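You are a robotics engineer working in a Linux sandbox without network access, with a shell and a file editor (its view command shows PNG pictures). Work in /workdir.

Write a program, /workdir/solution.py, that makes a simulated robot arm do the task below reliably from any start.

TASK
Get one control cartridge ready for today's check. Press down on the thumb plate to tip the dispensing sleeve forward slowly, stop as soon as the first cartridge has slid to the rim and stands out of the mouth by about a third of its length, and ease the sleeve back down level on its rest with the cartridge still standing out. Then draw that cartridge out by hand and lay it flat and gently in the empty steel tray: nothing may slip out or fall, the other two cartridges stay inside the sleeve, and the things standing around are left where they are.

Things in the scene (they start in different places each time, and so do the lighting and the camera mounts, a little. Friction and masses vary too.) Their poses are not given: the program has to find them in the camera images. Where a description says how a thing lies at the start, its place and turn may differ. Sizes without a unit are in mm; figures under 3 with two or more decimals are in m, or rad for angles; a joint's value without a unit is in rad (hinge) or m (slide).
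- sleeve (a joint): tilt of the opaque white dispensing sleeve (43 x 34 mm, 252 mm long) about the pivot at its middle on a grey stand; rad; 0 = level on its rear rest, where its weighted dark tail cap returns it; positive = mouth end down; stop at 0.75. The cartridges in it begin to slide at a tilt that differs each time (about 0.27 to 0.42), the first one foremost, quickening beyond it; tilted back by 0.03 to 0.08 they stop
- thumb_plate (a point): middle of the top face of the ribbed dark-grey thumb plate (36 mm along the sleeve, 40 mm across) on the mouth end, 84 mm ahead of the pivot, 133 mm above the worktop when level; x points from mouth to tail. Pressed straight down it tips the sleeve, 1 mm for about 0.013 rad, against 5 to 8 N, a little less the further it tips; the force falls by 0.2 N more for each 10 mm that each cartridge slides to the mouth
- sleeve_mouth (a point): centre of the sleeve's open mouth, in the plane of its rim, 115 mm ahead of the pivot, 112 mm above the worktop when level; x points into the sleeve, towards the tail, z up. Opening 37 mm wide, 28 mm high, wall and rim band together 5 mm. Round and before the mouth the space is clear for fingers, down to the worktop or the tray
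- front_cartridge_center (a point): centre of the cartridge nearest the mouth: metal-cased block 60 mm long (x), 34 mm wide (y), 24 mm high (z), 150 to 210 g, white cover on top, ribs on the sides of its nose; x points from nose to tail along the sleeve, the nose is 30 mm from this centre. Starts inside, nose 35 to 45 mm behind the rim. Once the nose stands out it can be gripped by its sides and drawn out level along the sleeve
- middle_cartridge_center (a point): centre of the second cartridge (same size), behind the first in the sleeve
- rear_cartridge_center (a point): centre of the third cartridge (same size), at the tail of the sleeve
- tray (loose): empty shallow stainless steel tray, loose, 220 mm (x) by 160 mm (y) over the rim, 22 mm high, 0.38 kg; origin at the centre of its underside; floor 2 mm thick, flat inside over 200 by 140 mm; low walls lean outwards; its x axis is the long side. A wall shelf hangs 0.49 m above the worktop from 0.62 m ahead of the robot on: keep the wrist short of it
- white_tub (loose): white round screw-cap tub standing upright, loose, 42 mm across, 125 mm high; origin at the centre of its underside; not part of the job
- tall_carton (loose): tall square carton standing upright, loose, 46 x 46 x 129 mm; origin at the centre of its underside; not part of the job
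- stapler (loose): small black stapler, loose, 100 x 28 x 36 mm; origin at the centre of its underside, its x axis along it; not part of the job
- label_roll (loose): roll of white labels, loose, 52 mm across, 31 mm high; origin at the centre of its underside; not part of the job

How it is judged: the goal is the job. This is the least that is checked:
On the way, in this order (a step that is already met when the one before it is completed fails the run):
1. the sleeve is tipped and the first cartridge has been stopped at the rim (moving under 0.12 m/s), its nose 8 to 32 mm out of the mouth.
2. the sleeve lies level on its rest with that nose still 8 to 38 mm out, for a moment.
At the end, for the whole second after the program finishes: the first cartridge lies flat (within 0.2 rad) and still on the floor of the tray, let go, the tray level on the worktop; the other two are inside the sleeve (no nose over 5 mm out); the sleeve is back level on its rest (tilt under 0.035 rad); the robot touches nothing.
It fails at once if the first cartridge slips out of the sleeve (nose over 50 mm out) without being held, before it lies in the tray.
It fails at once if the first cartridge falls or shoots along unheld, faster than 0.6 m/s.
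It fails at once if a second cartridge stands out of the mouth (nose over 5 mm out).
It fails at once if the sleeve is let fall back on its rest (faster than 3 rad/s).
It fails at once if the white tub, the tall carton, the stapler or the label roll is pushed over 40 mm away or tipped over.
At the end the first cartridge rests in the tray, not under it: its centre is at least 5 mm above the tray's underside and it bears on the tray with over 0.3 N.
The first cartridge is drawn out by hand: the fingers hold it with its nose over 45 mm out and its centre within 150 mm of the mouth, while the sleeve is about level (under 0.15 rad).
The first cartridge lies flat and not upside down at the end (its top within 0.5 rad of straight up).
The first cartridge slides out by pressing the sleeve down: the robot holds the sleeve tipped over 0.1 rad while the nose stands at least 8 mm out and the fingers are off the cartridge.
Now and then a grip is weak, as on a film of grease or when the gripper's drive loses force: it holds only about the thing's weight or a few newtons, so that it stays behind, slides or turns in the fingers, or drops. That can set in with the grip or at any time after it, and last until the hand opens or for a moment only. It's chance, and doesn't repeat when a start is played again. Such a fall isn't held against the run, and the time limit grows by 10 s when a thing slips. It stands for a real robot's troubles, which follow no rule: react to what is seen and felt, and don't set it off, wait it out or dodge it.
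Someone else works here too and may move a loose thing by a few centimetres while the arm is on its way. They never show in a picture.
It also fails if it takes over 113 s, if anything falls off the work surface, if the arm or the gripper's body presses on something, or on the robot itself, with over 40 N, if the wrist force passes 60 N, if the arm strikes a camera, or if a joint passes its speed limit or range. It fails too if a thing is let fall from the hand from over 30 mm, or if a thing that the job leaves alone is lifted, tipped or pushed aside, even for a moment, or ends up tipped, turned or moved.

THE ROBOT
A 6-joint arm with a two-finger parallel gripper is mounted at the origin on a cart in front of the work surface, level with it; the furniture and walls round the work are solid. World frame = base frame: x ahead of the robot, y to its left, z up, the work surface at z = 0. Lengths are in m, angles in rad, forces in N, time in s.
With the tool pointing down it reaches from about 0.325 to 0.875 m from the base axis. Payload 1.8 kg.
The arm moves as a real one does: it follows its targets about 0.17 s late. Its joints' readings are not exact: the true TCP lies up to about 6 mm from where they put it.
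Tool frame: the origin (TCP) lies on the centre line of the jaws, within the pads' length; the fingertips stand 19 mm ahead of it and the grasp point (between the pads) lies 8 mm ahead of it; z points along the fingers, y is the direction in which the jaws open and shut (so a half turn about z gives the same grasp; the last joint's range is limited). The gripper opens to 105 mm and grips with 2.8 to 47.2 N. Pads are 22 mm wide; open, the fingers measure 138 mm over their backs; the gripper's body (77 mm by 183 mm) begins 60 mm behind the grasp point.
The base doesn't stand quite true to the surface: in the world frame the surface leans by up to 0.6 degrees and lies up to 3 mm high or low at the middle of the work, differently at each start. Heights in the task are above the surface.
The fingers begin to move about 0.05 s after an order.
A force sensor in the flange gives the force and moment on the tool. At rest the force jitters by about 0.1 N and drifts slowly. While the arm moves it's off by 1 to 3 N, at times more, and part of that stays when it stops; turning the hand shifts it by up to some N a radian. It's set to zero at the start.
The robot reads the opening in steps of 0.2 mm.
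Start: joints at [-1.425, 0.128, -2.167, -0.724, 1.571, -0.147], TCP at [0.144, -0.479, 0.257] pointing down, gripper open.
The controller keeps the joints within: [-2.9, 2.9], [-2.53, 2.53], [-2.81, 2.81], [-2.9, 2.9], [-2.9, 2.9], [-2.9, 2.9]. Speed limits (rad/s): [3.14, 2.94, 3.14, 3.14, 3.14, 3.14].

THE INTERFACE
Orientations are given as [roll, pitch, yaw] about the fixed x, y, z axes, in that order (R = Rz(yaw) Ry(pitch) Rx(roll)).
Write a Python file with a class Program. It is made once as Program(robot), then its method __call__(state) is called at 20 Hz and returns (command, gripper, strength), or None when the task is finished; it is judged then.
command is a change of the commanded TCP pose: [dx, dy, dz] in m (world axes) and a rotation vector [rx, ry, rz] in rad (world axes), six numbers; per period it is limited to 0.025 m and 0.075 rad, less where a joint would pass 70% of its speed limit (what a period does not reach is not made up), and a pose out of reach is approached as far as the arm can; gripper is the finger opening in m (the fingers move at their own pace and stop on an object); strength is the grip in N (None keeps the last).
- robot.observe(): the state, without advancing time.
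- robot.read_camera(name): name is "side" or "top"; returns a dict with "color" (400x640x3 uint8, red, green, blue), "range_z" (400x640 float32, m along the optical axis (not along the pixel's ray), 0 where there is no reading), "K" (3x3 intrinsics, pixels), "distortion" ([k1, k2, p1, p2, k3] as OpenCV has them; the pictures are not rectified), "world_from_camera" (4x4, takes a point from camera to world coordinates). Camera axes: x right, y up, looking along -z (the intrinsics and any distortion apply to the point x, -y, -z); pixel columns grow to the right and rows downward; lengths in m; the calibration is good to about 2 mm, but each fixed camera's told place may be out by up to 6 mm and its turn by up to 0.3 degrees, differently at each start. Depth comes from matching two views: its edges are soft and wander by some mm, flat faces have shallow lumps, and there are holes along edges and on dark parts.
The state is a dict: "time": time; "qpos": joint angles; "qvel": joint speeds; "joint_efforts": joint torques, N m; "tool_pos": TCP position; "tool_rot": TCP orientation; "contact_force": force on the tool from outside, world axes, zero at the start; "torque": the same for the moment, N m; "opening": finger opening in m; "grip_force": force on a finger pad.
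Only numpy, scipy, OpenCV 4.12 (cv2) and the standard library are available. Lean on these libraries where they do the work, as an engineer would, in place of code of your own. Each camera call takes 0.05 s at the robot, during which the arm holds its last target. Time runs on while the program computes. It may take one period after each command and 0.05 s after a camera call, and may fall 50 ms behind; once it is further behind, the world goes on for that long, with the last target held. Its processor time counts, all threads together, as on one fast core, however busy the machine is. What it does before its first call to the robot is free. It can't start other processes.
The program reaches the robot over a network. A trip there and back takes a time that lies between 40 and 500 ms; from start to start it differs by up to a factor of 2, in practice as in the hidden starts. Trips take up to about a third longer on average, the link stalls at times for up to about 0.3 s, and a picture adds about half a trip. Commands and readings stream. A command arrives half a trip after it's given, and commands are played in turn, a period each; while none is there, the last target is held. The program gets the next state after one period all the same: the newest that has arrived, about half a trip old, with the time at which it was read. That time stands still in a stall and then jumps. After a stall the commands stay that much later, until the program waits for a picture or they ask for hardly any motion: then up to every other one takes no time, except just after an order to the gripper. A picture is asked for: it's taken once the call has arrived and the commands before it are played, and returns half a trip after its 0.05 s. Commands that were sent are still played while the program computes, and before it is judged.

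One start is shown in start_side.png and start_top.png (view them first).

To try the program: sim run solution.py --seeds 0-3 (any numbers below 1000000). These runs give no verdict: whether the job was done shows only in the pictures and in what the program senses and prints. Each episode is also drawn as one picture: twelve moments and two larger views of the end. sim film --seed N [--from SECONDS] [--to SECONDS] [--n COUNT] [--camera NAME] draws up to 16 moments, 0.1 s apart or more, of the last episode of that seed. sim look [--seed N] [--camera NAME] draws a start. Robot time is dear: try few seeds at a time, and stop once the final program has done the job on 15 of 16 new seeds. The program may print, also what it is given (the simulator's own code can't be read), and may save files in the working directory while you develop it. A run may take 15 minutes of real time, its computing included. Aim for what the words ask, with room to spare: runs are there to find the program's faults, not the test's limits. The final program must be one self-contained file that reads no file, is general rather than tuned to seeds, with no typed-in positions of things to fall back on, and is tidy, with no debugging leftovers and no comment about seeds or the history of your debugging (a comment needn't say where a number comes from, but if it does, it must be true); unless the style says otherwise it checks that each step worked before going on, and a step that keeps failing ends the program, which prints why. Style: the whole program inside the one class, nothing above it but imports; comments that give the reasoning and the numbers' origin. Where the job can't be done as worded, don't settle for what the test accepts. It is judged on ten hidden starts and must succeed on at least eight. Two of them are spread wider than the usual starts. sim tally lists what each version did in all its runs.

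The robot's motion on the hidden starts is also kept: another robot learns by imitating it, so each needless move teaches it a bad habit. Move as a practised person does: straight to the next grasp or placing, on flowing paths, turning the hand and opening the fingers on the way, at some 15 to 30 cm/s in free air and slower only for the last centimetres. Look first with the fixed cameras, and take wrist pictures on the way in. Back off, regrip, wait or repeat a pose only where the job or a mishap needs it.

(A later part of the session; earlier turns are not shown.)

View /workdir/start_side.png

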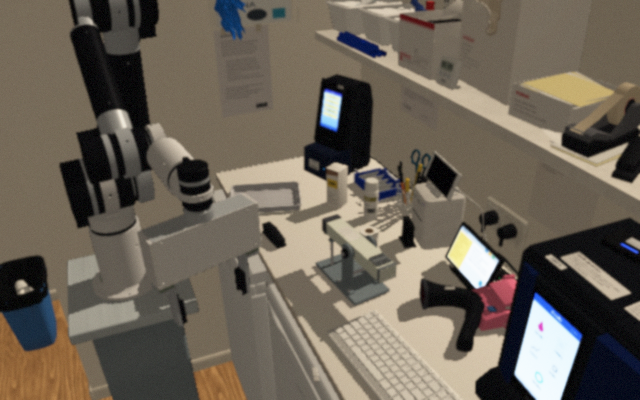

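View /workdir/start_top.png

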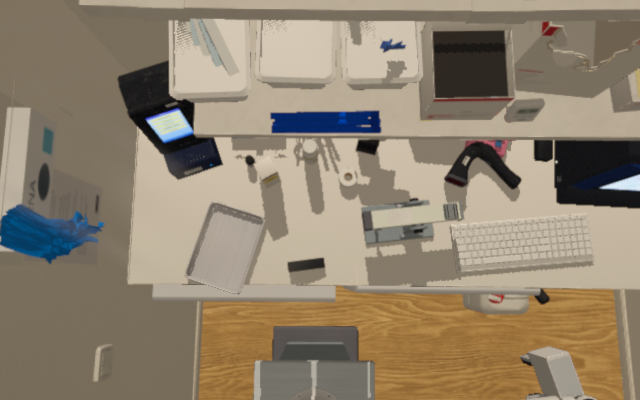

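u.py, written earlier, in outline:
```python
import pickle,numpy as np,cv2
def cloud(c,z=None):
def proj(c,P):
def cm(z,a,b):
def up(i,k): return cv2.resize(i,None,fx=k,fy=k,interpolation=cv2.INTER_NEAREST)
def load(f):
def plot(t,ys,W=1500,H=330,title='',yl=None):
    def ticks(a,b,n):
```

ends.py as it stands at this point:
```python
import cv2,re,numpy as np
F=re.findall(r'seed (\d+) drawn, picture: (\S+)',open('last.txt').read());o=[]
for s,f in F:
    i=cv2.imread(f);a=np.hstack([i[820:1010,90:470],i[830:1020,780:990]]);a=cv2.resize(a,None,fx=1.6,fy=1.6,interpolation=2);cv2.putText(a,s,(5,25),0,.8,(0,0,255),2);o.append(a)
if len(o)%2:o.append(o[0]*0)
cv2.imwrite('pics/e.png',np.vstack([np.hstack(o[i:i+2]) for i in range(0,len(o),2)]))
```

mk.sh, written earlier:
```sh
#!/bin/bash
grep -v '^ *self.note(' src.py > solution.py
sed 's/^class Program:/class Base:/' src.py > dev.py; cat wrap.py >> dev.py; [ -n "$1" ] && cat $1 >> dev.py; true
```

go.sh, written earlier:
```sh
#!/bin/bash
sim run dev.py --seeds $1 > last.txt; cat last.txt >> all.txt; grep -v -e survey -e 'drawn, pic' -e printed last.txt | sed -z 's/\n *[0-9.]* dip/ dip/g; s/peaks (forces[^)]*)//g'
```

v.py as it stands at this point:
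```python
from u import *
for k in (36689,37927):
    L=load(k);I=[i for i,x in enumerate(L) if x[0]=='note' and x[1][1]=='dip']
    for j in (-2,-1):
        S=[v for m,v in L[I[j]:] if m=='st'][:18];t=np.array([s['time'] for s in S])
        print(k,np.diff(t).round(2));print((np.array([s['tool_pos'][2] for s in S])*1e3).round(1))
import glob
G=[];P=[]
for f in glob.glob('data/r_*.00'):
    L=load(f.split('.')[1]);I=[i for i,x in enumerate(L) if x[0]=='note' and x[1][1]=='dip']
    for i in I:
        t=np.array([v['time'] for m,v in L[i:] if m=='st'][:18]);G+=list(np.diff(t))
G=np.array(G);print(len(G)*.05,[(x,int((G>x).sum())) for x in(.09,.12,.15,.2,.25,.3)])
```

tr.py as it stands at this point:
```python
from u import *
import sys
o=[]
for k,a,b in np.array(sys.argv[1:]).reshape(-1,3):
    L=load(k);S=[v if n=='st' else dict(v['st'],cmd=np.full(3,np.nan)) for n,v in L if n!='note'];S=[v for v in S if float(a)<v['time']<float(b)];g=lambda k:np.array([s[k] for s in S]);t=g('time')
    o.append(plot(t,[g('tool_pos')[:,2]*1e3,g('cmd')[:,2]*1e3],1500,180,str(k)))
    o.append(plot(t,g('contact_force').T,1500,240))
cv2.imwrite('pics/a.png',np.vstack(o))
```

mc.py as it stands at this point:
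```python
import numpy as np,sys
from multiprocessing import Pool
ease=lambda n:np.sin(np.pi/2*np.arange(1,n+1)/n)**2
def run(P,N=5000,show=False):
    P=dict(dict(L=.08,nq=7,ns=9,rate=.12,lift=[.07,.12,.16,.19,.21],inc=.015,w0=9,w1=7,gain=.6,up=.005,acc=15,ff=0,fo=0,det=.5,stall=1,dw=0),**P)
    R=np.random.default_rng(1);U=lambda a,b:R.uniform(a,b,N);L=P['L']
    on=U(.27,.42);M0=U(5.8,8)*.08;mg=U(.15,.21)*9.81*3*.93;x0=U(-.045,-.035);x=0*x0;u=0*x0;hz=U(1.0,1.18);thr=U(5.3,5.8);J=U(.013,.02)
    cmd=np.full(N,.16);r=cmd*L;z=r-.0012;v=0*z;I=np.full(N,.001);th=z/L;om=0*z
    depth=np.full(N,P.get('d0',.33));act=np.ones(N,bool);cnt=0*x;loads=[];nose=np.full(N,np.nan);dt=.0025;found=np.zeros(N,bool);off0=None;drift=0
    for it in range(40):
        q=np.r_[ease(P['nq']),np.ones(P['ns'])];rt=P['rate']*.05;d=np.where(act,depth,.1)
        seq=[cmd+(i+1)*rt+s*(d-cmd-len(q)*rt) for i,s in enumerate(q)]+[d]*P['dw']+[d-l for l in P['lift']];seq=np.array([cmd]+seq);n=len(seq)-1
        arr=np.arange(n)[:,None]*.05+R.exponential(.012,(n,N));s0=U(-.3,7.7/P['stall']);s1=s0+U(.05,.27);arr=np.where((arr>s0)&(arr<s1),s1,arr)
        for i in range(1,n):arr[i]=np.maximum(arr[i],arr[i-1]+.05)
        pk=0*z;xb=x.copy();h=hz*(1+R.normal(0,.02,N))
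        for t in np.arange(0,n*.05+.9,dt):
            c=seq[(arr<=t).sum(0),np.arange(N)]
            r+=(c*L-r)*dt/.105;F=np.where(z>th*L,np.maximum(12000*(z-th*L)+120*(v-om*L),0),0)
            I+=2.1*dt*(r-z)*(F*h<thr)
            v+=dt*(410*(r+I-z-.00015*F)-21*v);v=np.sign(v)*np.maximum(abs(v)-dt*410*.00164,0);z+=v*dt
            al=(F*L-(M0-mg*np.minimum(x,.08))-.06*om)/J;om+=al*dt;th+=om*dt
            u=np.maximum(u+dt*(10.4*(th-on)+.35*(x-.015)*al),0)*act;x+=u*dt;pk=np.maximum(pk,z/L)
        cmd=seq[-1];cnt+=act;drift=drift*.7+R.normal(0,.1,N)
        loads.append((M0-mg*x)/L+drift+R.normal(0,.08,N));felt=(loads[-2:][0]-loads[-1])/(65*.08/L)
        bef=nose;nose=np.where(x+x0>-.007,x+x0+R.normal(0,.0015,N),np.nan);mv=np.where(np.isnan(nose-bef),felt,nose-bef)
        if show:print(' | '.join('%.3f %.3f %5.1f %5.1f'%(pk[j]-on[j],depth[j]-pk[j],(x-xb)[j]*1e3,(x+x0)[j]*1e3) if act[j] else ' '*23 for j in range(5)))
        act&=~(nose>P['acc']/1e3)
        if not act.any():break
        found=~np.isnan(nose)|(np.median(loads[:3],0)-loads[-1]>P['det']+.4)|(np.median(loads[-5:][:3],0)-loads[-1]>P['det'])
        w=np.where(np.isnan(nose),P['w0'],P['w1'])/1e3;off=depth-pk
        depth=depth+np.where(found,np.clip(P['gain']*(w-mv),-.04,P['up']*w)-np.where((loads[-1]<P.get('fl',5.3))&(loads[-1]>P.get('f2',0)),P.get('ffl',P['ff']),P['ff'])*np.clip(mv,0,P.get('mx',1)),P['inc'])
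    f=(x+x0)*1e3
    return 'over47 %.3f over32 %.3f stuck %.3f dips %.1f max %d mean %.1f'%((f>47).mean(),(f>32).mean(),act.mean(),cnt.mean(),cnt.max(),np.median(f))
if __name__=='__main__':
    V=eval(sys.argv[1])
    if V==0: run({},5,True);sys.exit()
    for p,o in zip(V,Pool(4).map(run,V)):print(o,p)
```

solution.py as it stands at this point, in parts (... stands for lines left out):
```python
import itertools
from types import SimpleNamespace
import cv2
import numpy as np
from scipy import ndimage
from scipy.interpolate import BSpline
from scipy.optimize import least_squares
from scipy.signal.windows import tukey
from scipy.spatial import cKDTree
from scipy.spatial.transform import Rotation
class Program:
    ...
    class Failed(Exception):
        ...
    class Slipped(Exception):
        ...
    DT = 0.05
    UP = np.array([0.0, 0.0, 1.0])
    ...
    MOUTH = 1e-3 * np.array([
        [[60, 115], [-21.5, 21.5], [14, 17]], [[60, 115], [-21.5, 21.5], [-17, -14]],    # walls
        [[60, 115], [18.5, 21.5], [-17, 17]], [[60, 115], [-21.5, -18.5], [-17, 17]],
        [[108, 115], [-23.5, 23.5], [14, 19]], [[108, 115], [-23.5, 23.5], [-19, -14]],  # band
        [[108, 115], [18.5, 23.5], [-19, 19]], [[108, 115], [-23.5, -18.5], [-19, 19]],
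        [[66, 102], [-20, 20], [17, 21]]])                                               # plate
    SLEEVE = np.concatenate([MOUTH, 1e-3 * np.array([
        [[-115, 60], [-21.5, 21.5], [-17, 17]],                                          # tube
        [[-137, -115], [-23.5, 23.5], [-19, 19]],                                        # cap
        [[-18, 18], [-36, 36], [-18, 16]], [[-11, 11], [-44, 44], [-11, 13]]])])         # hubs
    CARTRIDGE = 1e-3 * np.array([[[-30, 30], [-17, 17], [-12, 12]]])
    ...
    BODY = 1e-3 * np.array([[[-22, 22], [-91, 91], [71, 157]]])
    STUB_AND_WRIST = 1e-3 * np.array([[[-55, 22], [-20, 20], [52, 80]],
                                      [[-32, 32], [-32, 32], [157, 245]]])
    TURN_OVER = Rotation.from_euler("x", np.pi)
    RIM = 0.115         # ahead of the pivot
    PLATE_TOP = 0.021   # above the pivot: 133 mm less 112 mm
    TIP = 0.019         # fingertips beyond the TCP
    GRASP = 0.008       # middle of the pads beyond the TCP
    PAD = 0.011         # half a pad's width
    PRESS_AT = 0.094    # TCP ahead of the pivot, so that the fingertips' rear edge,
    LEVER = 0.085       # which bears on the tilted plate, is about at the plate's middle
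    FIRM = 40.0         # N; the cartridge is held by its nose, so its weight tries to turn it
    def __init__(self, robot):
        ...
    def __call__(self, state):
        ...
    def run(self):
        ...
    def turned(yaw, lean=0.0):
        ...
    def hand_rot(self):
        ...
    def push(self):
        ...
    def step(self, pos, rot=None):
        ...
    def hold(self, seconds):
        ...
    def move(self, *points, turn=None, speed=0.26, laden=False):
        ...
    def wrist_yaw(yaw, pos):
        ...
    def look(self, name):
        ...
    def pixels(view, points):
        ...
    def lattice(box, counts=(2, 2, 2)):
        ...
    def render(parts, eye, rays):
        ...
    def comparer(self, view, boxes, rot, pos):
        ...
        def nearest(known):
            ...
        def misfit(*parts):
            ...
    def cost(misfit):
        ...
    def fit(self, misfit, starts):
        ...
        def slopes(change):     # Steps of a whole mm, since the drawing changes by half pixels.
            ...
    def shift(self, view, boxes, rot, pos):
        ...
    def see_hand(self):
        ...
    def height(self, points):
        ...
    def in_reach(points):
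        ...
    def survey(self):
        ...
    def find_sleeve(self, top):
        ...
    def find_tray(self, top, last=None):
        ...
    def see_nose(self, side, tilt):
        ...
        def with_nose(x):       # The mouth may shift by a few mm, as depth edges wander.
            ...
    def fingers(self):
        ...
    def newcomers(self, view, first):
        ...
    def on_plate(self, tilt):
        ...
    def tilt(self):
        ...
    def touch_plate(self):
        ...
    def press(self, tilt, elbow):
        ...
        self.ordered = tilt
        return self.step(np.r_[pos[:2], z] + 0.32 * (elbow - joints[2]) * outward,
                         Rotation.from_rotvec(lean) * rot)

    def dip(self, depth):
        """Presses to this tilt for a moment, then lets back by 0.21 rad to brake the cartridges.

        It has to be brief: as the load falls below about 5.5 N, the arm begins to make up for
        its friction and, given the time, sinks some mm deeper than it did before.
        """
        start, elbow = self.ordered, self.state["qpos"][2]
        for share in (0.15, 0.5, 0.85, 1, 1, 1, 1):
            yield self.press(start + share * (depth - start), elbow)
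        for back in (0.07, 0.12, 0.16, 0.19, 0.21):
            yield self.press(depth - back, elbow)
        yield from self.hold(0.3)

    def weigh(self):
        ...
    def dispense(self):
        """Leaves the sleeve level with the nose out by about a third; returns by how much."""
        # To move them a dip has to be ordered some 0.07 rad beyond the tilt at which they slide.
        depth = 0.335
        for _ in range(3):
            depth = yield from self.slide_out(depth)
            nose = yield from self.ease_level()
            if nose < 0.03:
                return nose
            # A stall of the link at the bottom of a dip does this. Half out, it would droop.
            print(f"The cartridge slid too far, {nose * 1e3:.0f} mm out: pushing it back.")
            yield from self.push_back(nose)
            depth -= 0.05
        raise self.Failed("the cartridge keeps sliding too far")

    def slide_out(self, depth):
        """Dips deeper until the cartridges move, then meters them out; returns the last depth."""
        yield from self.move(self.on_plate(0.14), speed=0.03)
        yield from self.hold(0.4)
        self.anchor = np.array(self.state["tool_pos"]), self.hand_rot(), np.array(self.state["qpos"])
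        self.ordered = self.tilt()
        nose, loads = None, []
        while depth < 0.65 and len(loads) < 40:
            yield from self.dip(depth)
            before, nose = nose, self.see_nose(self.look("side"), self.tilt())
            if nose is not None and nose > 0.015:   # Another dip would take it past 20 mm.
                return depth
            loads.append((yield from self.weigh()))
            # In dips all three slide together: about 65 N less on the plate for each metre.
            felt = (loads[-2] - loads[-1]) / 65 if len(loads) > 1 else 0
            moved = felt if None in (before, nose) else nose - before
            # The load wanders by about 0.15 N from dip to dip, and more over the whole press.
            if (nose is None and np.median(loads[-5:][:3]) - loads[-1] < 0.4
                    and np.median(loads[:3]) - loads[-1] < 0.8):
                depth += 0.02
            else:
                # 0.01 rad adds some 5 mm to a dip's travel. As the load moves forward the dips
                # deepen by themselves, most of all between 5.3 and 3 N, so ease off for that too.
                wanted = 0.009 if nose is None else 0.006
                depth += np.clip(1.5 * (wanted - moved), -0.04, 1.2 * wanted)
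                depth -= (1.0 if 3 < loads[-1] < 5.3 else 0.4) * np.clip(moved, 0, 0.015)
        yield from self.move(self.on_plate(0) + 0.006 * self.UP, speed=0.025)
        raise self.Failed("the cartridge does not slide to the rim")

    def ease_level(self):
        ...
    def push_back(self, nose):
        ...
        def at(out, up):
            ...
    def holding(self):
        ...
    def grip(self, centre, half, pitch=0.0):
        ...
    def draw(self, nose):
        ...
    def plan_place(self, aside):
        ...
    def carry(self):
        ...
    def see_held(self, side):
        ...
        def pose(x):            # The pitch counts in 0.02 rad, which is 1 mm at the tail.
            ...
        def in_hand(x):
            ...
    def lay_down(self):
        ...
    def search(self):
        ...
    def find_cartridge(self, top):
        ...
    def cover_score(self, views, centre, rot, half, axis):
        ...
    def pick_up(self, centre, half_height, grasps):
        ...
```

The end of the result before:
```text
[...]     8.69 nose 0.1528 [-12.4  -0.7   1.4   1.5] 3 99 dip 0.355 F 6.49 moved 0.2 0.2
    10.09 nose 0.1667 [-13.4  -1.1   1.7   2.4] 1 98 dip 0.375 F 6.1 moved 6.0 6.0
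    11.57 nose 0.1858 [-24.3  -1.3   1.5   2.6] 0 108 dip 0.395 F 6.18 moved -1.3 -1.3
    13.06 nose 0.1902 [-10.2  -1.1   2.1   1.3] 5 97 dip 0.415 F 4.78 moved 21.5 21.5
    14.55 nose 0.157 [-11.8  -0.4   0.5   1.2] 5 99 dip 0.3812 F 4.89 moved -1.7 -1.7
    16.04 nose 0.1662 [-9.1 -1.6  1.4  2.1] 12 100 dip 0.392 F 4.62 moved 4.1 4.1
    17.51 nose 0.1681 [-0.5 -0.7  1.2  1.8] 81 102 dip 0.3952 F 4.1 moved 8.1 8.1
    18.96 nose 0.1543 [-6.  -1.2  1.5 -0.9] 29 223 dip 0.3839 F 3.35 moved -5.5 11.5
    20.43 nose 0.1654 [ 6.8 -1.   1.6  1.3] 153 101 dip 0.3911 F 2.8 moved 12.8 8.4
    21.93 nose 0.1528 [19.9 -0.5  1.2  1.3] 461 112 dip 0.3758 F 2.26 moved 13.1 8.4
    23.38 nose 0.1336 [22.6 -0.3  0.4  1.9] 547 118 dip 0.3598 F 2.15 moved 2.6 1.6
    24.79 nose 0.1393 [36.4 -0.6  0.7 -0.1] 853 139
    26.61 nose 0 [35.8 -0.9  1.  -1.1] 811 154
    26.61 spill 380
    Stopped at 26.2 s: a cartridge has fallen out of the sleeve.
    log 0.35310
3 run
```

```bash
cd /workdir; cat > dips.py <<'E'
from u import *
import sys
for k in sys.argv[1:]:
    L=load(k);I=[i for i,x in enumerate(L) if x[0]=='note' and x[1][1]=='dip'];print(k)
    for i in I:
        S=[v for m,v in L[i:] if m=='st'][:19];t=np.array([s['time'] for s in S]);z=np.array([s['tool_pos'][2] for s in S])*1e3;c=min(s['cmd'][2] for s in S)*1e3
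        T=np.arange(t[0],t[-1],.005);Z=np.interp(T,t,z);N=[v for m,v in L[i+1:] if m=='note'][:2]
        if L[i][1][4]<5.7:print('%.1f F %.2f cmd %.1f low %.1f (%.1f) width %.2f gap %.2f@%d dq3 %.1f dq1 %.1f e3 %.0f'%(t[0],L[i][1][4],c,z.min(),z.min()-c,(Z<z.min()+2).sum()*.005,np.diff(t)[3:14].max(),np.diff(t)[3:14].argmax()+3,1e3*(S[-1]['qpos'][2]-S[0]['qpos'][2]),1e3*(S[-1]['qpos'][0]-S[0]['qpos'][0]),S[0]['joint_efforts'][2]),'-> nose',N[0][3][0] if N[0][4]>25 else None)
E
python3 dips.py 36689 35461 35310 35003 35536 33123 34020
```

```text
36689
11.0 F 5.35 cmd 120.5 low 126.4 (5.9) width 0.13 gap 0.30@8 dq3 0.1 dq1 -0.1 e3 3 -> nose None
12.3 F 5.19 cmd 119.8 low 126.1 (6.3) width 0.12 gap 0.18@5 dq3 -0.1 dq1 -0.1 e3 4 -> nose None
13.8 F 5.01 cmd 119.3 low 124.4 (5.2) width 0.15 gap 0.07@12 dq3 -0.1 dq1 0.0 e3 5 -> nose None
15.2 F 4.76 cmd 118.9 low 122.8 (3.9) width 0.17 gap 0.06@10 dq3 -0.1 dq1 -0.0 e3 6 -> nose -0.5
16.6 F 4.37 cmd 119.4 low 119.5 (0.1) width 0.17 gap 0.08@10 dq3 -0.2 dq1 0.0 e3 10 -> nose -10.8
18.1 F 4.20 cmd 118.8 low 119.9 (1.1) width 0.13 gap 0.11@9 dq3 0.8 dq1 0.0 e3 13 -> nose 15.1
19.5 F 2.59 cmd 121.9 low 121.0 (-1.0) width 0.15 gap 0.13@11 dq3 -0.2 dq1 0.0 e3 12 -> nose None
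21.0 F 3.72 cmd 121.0 low 121.8 (0.8) width 0.10 gap 0.08@8 dq3 0.6 dq1 -1.1 e3 13 -> nose -4.0
22.4 F 3.96 cmd 120.4 low 121.4 (1.0) width 0.20 gap 0.25@9 dq3 0.4 dq1 0.1 e3 13 -> nose 18.1
23.9 F 3.43 cmd 123.8 low 123.4 (-0.3) width 0.18 gap 0.07@8 dq3 1.3 dq1 1.6 e3 15 -> nose 19.6
25.3 F 3.07 cmd 123.3 low 122.6 (-0.7) width 0.15 gap 0.07@11 dq3 -0.2 dq1 0.1 e3 9 -> nose 26.1
26.8 F 3.35 cmd 124.0 low 123.8 (-0.2) width 0.15 gap 0.07@12 dq3 1.1 dq1 0.0 e3 15 -> nose 27.2
28.2 F 3.47 cmd 123.4 low 122.7 (-0.7) width 0.14 gap 0.08@5 dq3 -0.1 dq1 -1.3 e3 11 -> nose 39.2
35461
10.8 F 5.32 cmd 117.2 low 121.7 (4.4) width 0.20 gap 0.09@5 dq3 -0.1 dq1 -0.0 e3 3 -> nose None
12.2 F 5.55 cmd 116.3 low 120.8 (4.5) width 0.18 gap 0.08@6 dq3 -0.1 dq1 0.0 e3 4 -> nose None
13.7 F 5.17 cmd 116.4 low 120.2 (3.8) width 0.21 gap 0.16@8 dq3 -0.1 dq1 -0.1 e3 5 -> nose None
15.0 F 4.67 cmd 116.9 low 119.8 (2.9) width 0.18 gap 0.07@7 dq3 -0.2 dq1 0.0 e3 7 -> nose -5.5
16.4 F 4.17 cmd 117.8 low 119.4 (1.6) width 0.17 gap 0.07@5 dq3 -0.2 dq1 0.0 e3 12 -> nose 4.2
17.8 F 4.04 cmd 119.1 low 119.8 (0.7) width 0.16 gap 0.07@5 dq3 1.0 dq1 0.0 e3 15 -> nose 6.8
19.2 F 3.32 cmd 118.9 low 118.6 (-0.3) width 0.23 gap 0.27@11 dq3 -0.1 dq1 -0.0 e3 13 -> nose 40.0
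29.5 F 3.30 cmd 122.6 low 123.6 (0.9) width 0.15 gap 0.07@11 dq3 -0.1 dq1 2.8 e3 10 -> nose 7.3
30.9 F 3.52 cmd 122.3 low 123.7 (1.4) width 0.15 gap 0.07@9 dq3 1.2 dq1 0.0 e3 15 -> nose 4.1
32.2 F 3.65 cmd 121.7 low 125.0 (3.4) width 0.13 gap 0.24@3 dq3 -0.2 dq1 0.1 e3 12 -> nose 6.2
33.7 F 3.54 cmd 121.3 low 122.3 (0.9) width 0.14 gap 0.09@13 dq3 1.0 dq1 0.0 e3 16 -> nose 6.0
35.0 F 3.52 cmd 120.7 low 121.0 (0.3) width 0.17 gap 0.09@9 dq3 -0.0 dq1 -0.1 e3 13 -> nose 8.5
36.5 F 3.17 cmd 120.5 low 123.4 (3.0) width 0.17 gap 0.27@7 dq3 1.0 dq1 -0.0 e3 15 -> nose 9.7
37.8 F 3.07 cmd 119.9 low 121.1 (1.2) width 0.14 gap 0.06@3 dq3 -0.1 dq1 0.0 e3 13 -> nose 7.9
39.2 F 3.01 cmd 119.3 low 120.0 (0.7) width 0.15 gap 0.09@3 dq3 1.1 dq1 0.0 e3 16 -> nose 12.6
40.6 F 3.13 cmd 119.5 low 118.9 (-0.6) width 0.15 gap 0.07@9 dq3 -0.1 dq1 1.5 e3 13 -> nose 23.1
35310
13.3 F 4.78 cmd 113.1 low 118.0 (4.9) width 0.20 gap 0.07@8 dq3 0.9 dq1 -0.0 e3 17 -> nose None
14.8 F 4.89 cmd 112.2 low 116.8 (4.7) width 0.19 gap 0.09@7 dq3 0.8 dq1 -0.0 e3 16 -> nose None
16.2 F 4.62 cmd 111.9 low 115.3 (3.4) width 0.19 gap 0.10@9 dq3 1.6 dq1 -0.1 e3 17 -> nose -0.5
17.8 F 4.10 cmd 112.9 low 113.7 (0.9) width 0.28 gap 0.27@12 dq3 -0.2 dq1 -0.0 e3 13 -> nose -6.0
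19.2 F 3.35 cmd 112.2 low 114.0 (1.7) width 0.18 gap 0.06@4 dq3 1.5 dq1 0.0 e3 16 -> nose 6.8
20.7 F 2.80 cmd 113.6 low 113.5 (-0.0) width 0.17 gap 0.07@7 dq3 1.2 dq1 0.0 e3 15 -> nose 19.9
22.2 F 2.26 cmd 115.0 low 115.5 (0.5) width 0.15 gap 0.07@6 dq3 2.3 dq1 0.0 e3 18 -> nose 22.6
23.6 F 2.15 cmd 114.6 low 114.4 (-0.2) width 0.15 gap 0.09@8 dq3 1.5 dq1 -0.0 e3 16 -> nose 36.4
35003
15.2 F 4.44 cmd 113.2 low 116.8 (3.6) width 0.17 gap 0.08@5 dq3 1.7 dq1 0.1 e3 17 -> nose -5.5
16.6 F 4.40 cmd 113.6 low 116.8 (3.2) width 0.17 gap 0.15@6 dq3 0.7 dq1 -0.0 e3 14 -> nose -1.5
18.0 F 4.41 cmd 113.7 low 117.2 (3.5) width 0.16 gap 0.07@6 dq3 1.4 dq1 -0.0 e3 16 -> nose -1.3
19.4 F 3.81 cmd 113.1 low 116.1 (3.0) width 0.14 gap 0.07@13 dq3 1.8 dq1 -0.0 e3 17 -> nose 3.9
20.7 F 3.69 cmd 113.4 low 116.0 (2.5) width 0.14 gap 0.09@8 dq3 1.2 dq1 -0.0 e3 15 -> nose 8.1
22.1 F 3.56 cmd 113.6 low 116.2 (2.6) width 0.12 gap 0.08@6 dq3 1.7 dq1 0.0 e3 16 -> nose 12.3
23.5 F 3.31 cmd 113.7 low 114.5 (0.8) width 0.13 gap 0.07@5 dq3 2.0 dq1 -0.0 e3 18 -> nose 20.9
35536
12.2 F 5.21 cmd 119.4 low 124.8 (5.4) width 0.17 gap 0.07@8 dq3 0.8 dq1 0.0 e3 15 -> nose -15.0
13.6 F 4.82 cmd 118.8 low 124.1 (5.3) width 0.15 gap 0.07@4 dq3 0.8 dq1 -0.0 e3 15 -> nose -12.4
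15.0 F 4.78 cmd 118.5 low 123.9 (5.3) width 0.15 gap 0.08@5 dq3 0.9 dq1 0.0 e3 15 -> nose -10.2
16.3 F 5.04 cmd 118.2 low 122.0 (3.8) width 0.14 gap 0.08@9 dq3 1.3 dq1 -0.0 e3 15 -> nose -6.0
17.7 F 4.38 cmd 118.4 low 120.0 (1.7) width 0.14 gap 0.07@7 dq3 0.9 dq1 0.0 e3 12 -> nose 12.5
19.0 F 3.36 cmd 121.3 low 122.8 (1.5) width 0.15 gap 0.09@4 dq3 1.2 dq1 -0.0 e3 15 -> nose 15.9
33123
15.9 F 5.55 cmd 105.6 low 111.5 (5.9) width 0.17 gap 0.10@8 dq3 -0.0 dq1 -0.0 e3 8 -> nose None
17.3 F 5.41 cmd 104.8 low 110.4 (5.6) width 0.20 gap 0.09@9 dq3 0.0 dq1 -0.0 e3 9 -> nose None
18.7 F 4.60 cmd 106.3 low 109.8 (3.4) width 0.14 gap 0.20@12 dq3 -0.1 dq1 0.0 e3 12 -> nose 2.9
20.0 F 3.61 cmd 108.8 low 110.6 (1.8) width 0.15 gap 0.08@3 dq3 0.9 dq1 0.0 e3 17 -> nose 7.7
21.4 F 3.03 cmd 109.0 low 111.3 (2.2) width 0.13 gap 0.08@13 dq3 1.0 dq1 0.0 e3 16 -> nose 8.4
22.7 F 3.00 cmd 108.5 low 111.3 (2.8) width 0.14 gap 0.07@12 dq3 0.8 dq1 -0.0 e3 15 -> nose 9.5
24.1 F 3.14 cmd 108.0 low 108.5 (0.6) width 0.14 gap 0.07@9 dq3 1.1 dq1 0.0 e3 17 -> nose 21.6
34020
16.7 F 5.47 cmd 107.4 low 113.5 (6.1) width 0.18 gap 0.07@5 dq3 -0.0 dq1 -0.0 e3 7 -> nose None
18.0 F 5.10 cmd 107.5 low 113.3 (5.8) width 0.18 gap 0.07@6 dq3 0.1 dq1 0.0 e3 8 -> nose None
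19.4 F 4.68 cmd 107.7 low 111.7 (4.0) width 0.17 gap 0.07@6 dq3 -0.1 dq1 0.0 e3 10 -> nose 4.2
20.8 F 3.63 cmd 110.3 low 113.5 (3.2) width 0.15 gap 0.07@5 dq3 1.0 dq1 0.0 e3 16 -> nose 7.9
22.2 F 3.51 cmd 110.3 low 113.4 (3.0) width 0.15 gap 0.08@13 dq3 0.4 dq1 0.0 e3 14 -> nose 11.3
23.5 F 3.08 cmd 110.3 low 112.5 (2.2) width 0.14 gap 0.10@13 dq3 1.3 dq1 -0.0 e3 18 -> nose 15.4
```

```bash
cd /workdir; cat > v.py <<'E'
from u import *
import glob
R=[];im=np.full((700,1800,3),255,'u1');im[::70]=200;im[:,::100]=200
for n,f in enumerate(glob.glob('data/r_*.00')):
    L=load(f.split('.')[1]);I=[i for i,x in enumerate(L) if x[0]=='note' and x[1][1]=='dip'];j=[i for i,x in enumerate(L) if x[0]=='note' and x[1][1]=='touch'][0]
    free=np.median([v['contact_force'] for m,v in L[j-10:j-2] if m=='st'],0);P=[]
    for i in I[1:]:
        S=[v for m,v in L[i:] if m=='st'][:19];t=np.array([s['time'] for s in S]);z=np.array([s['tool_pos'][2] for s in S])*1e3;C=np.array([s['cmd'][2] for s in S])*1e3
        F=np.mean([v['contact_force'] for m,v in L[i-4:i+5] if m=='st'],0)-free;ns=(C<C.min()+1e-6).sum()-1
        if np.diff(t)[3:15].max()<.12:P.append((F[2],np.linalg.norm(F),z.min()-C.min(),ns,F[2]+free[2]))
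    R+=P;P=np.array(P);col=(0,0,255) if ns==3 else tuple(int(x) for x in np.random.default_rng(n).integers(0,200,2))+(0,)
    for c,x0 in((0,0),(1,800)):cv2.polylines(im,[np.c_[x0+100*P[:,c],560-70*P[:,2]].astype('i4')],False,col,1,cv2.LINE_AA)
cv2.imwrite('pics/a.png',im);R=np.array(R);R=R[R[:,3]==2]
for c in (0,1,4):print([(a,k.sum(),R[k,2].mean().round(1),R[k,2].std().round(1)) for a in np.arange(2.5,7.5,.5).tolist() for k in[(R[:,c]>a)&(R[:,c]<=a+.5)] if k.any()].__repr__().replace('np.float64','').replace('np.int64',''))
E
python3 v.py
```

View /workdir/pics/a.png

```text
[(2.5, (10), (1.4), (0.8)), (3.0, (12), (2.0), (0.9)), (3.5, (8), (2.8), (1.0)), (4.0, (12), (3.6), (1.0)), (4.5, (12), (4.8), (1.3)), (5.0, (12), (5.3), (0.7)), (5.5, (18), (5.3), (0.5)), (6.0, (19), (4.9), (0.8)), (6.5, (8), (4.4), (1.2)), (7.0, (1), (3.5), (0.0))]
[(2.5, (2), (1.2), (0.5)), (3.0, (7), (1.6), (0.7)), (3.5, (11), (1.9), (1.1)), (4.0, (11), (2.8), (0.7)), (4.5, (11), (4.1), (1.4)), (5.0, (7), (4.0), (1.3)), (5.5, (13), (4.9), (1.0)), (6.0, (19), (5.4), (0.8)), (6.5, (21), (4.8), (0.8)), (7.0, (7), (4.8), (1.2))]
[(2.5, (2), (0.9), (0.1)), (3.0, (15), (1.6), (0.8)), (3.5, (10), (2.4), (0.9)), (4.0, (12), (3.5), (0.6)), (4.5, (12), (4.4), (1.3)), (5.0, (11), (5.3), (0.7)), (5.5, (14), (5.5), (0.5)), (6.0, (24), (5.2), (0.8)), (6.5, (11), (4.1), (0.8)), (7.0, (1), (3.5), (0.0))]
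```

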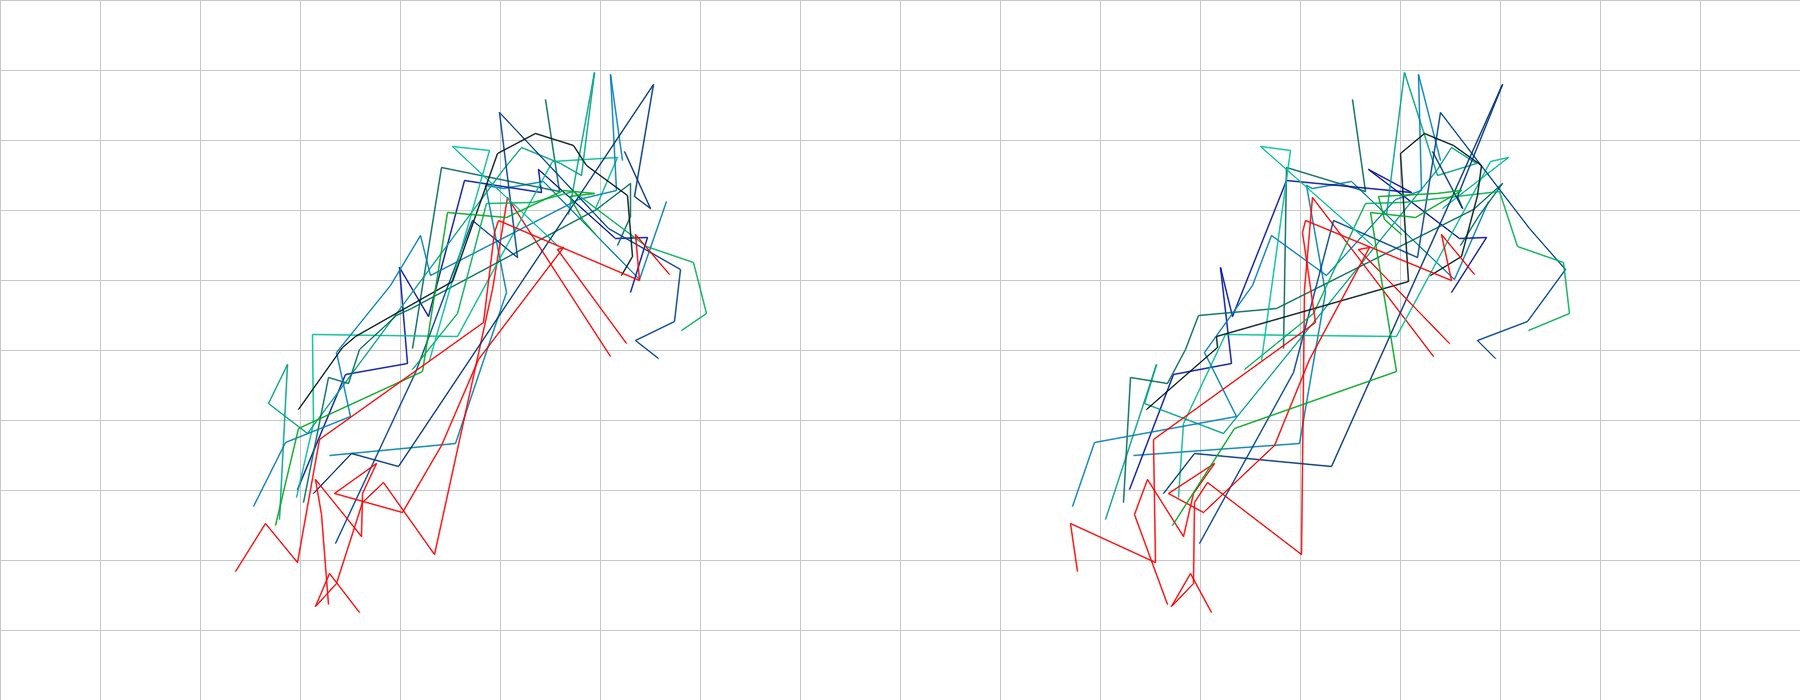

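```bash
cd /workdir; python3 - <<'E'
s=open('src.py').read()
def r(a,b):
    global s
    assert a in s,a
    s=s.replace(a,b)
def cut(a,b,new):
    global s
    i=s.index(a);j=s.index(b,i) if b else len(s);s=s[:i]+new+s[j:]
r("(0.15, 0.5, 0.85, 1, 1, 1, 1)","(0.15, 0.5, 0.85, 1, 1, 1)")
r("ordered some 0.07 rad beyond the tilt at which they slide.\n        depth = 0.335","ordered some 0.08 rad beyond the tilt at which they\n        # slide, which is 0.27 at the least.\n        depth = 0.35")
r("# To move them a dip","# To move the cartridges a dip")
r("depth -= 0.05","depth -= 0.02")
r('''        It has to be brief: as the load falls below about 5.5 N, the arm begins to make up for
        its friction and, given the time, sinks some mm deeper than it did before.''','''        It has to be brief: under a light load the arm makes up for its friction and, given
        the time, sinks some mm deeper all at once.''')
cut("        nose, loads = None, []","        yield from self.move(self.on_plate(0) + 0.006",'''        nose, loads, lightest = None, [], self.push()
        while depth < 0.65 and len(loads) < 40:
            # Even brief dips were measured to sink 0.021 rad deeper for each N under 5.2 N.
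            yield from self.dip(depth - 0.021 * np.clip(5.2 - lightest, 0, 2.7))
            before, nose = nose, self.see_nose(self.look("side"), self.tilt())
            if nose is not None and nose > 0.015:   # Another dip would take it past 20 mm.
                return depth
            loads.append((yield from self.weigh()))
            lightest = min(loads)
            # In dips all three slide together: about 65 N less on the plate for each metre.
            felt = (loads[-2] - loads[-1]) / 65 if len(loads) > 1 else 0
            moved = felt if None in (before, nose) else nose - before
            self.note("dip", depth, "F", round(loads[-1], 2), "moved", round(moved * 1e3, 1), round(felt * 1e3, 1))
            # The load wanders by about 0.15 N from dip to dip, and more over the whole press.
            if (nose is None and np.median(loads[-5:][:3]) - loads[-1] < 0.4
                    and np.median(loads[:3]) - loads[-1] < 0.8):
                depth += 0.022
            else:               # They are moving; 0.01 rad adds some 6 mm to a dip's travel.
                wanted = 0.009 if nose is None else 0.006
                depth += np.clip(1.2 * (wanted - moved), -0.03, 1.2 * wanted)
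''')
open('src.py','w').write(s)
m=open('mc.py').read()
m=m.replace("d=np.where(act,depth,.1)","d=np.where(act,depth-(P.get('sk',0)*np.clip(5.2-np.min(loads,0),0,2.7) if loads else 0),.1)")
open('mc.py','w').write(m)
E
export OMP_NUM_THREADS=1; python3 mc.py "[dict(dict(L=.085,nq=4,ns=2,rate=0,inc=.022,w0=9,w1=6,gain=1.2,up=1.2,acc=15,ff=0,sk=.021,d0=.35,det=.4),**d) for d in [{},dict(gain=1.5),dict(ff=.3),dict(stall=.001)]]" | sed "s/'L.*'det': 0.4//"
./mk.sh; cat > sum.py <<'E'
import re
for b in re.split(r'\n(?=seed \d+:)',open('last.txt').read()):
    print(b.split('\n')[0],re.search(r"\{'wrist.*",b)[0])
    N=re.findall(r'nose (\S+) \[ *(\S+) [^\]]*\] (\S+)',b)
    print('   ',len(N)-1,'dips',' '.join(('L' if t=='0' else '')+x for t,x,e in N if int(e)>25),'| felt',' '.join(re.findall(r'moved \S+ (\S+)\n',b)))
    for l in b.split('\n'):
        if re.search(r'spill [1-9]|The cart|Stopped|Trace|Error|blob|face ',l):print(l)
    print('   ',' '.join(re.findall(r'(held \[[^\]]*\]|down \[[^\]]*\]|lies \[.*\])',b)))
E
./go.sh 200-207 >/dev/null; python3 sum.py; python3 ends.py
```

View /workdir/pics/e.png

```text
over47 0.027 over32 0.059 stuck 0.000 dips 12.0 max 22 mean 17.4 {}
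over47 0.027 over32 0.060 stuck 0.000 dips 12.2 max 22 mean 17.5 {}
over47 0.024 over32 0.057 stuck 0.000 dips 13.7 max 26 mean 17.1 {}
over47 0.000 over32 0.003 stuck 0.000 dips 12.4 max 21 mean 17.1 {, 'stall': 0.001}
seed 200: ran (36.25 s, 0.53 s of it while the program computed) {'wrist_N': 14.56, 'joint_speed': 0.24}
    12 dips 8.3 8. 9.1 11.8 15.9 L14.3 | felt 0.0 3.1 -0.3 -3.9 2.2 4.9 6.6 41.2 0.4 -0.5 2.3
    held [ 0.047  -0.2469  4.0675] down [ 0.0003 -0.0008  0.0003] lies [-0.0053 -0.0012  0.0031]
seed 201: ran (36.19 s, 0.5 s of it while the program computed) {'wrist_N': 17.8, 'joint_speed': 0.25}
    12 dips -7.7 4.9 15.9 L16.9 | felt 0.0 -2.4 2.2 -0.8 -0.6 -0.4 13.2 -0.9 8.6 10.4 15.2
    held [ 0.0866 -0.2683  3.4404] down [ 0.     -0.0019  0.0016] lies [-0.0088 -0.0055  0.0011]
seed 202: ran (31.62 s, 0.55 s of it while the program computed) {'wrist_N': 13.06, 'joint_speed': 0.22}
    8 dips -9.3 8.9 8.7 14.3 19.3 L18.2 | felt 0.0 6.6 11.8 9.8 25.5 -3.9 7.6
    held [-0.0498 -0.0288  2.4457] down [ 0.0001 -0.0006  0.0001] lies [-0.0131 -0.0093 -0.0042]
seed 203: ran (35.49 s, 0.51 s of it while the program computed) {'wrist_N': 12.51, 'joint_speed': 0.24}; upsets: ['tray was moved 23 mm at 28.6 s']
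    12 dips -12.6 -8.6 -3.4 3. 10.7 11.1 17.8 L19.7 | felt 0.0 -6.0 19.7 3.8 0.2 1.7 2.1 8.0 8.4 4.8 2.0
    held [ 0.0786 -0.8828  3.8699] down [-0.0006 -0.0002 -0.0013] lies [-0.007  -0.0022  0.0012]
seed 204: ran (39.61 s, 0.51 s of it while the program computed) {'wrist_N': 10.65, 'joint_speed': 0.24}
    14 dips 11.5 11.3 10.3 16. L11.4 | felt 0.0 -1.3 -2.1 -2.1 3.7 4.8 6.8 3.1 5.6 7.5 25.7 0.5 4.2
    held [0.1636 3.0981 3.5851] down [-0.0013  0.0001  0.0062] lies [0.0038 0.0079 0.0233]
seed 205: ran (43.35 s, 0.46 s of it while the program computed) {'wrist_N': 15.43, 'joint_speed': 0.24}; upsets: ['tray was moved 21 mm at 25.2 s']
    12 dips -10.7 4.5 3.4 6.9 8.4 10.3 14.6 31.3 L32.3 21.2 L23.7 | felt 0.0 1.8 18.9 15.1 -0.9 4.1 4.3 1.3 -3.8
    The cartridge slid too far, 32 mm out: pushing it back.
    held [0.004  3.1783 2.381 ] down [ 0.0003 -0.0009  0.0025] lies [-0.0052 -0.0002  0.0059]
seed 206: ran (34.04 s, 0.47 s of it while the program computed) {'wrist_N': 12.14, 'joint_speed': 0.23}; upsets: ['tray was moved 22 mm at 25.1 s']
    12 dips -6.7 6.6 19.7 L19.5 | felt 0.0 -2.2 0.5 -2.3 4.9 0.6 9.2 5.5 8.9 7.7 10.7
    held [-0.002  -3.4075  3.5515] down [-0.0011 -0.0002 -0.0031] lies [-0.0111 -0.0077 -0.0022]
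seed 207: ran (34.19 s, 0.51 s of it while the program computed) {'wrist_N': 12.66, 'joint_speed': 0.22}; upsets: ['tray was moved 16 mm at 2.7 s']
    11 dips 5.9 9.9 13.3 19.4 L19.4 | felt 0.0 1.2 -2.5 3.8 14.4 1.8 8.6 14.8 6.5 5.6
    held [ 0.0571 -1.6118  2.9202] down [ 0.0002 -0.0006 -0.0015] lies [-0.0057 -0.0004  0.0041]
```

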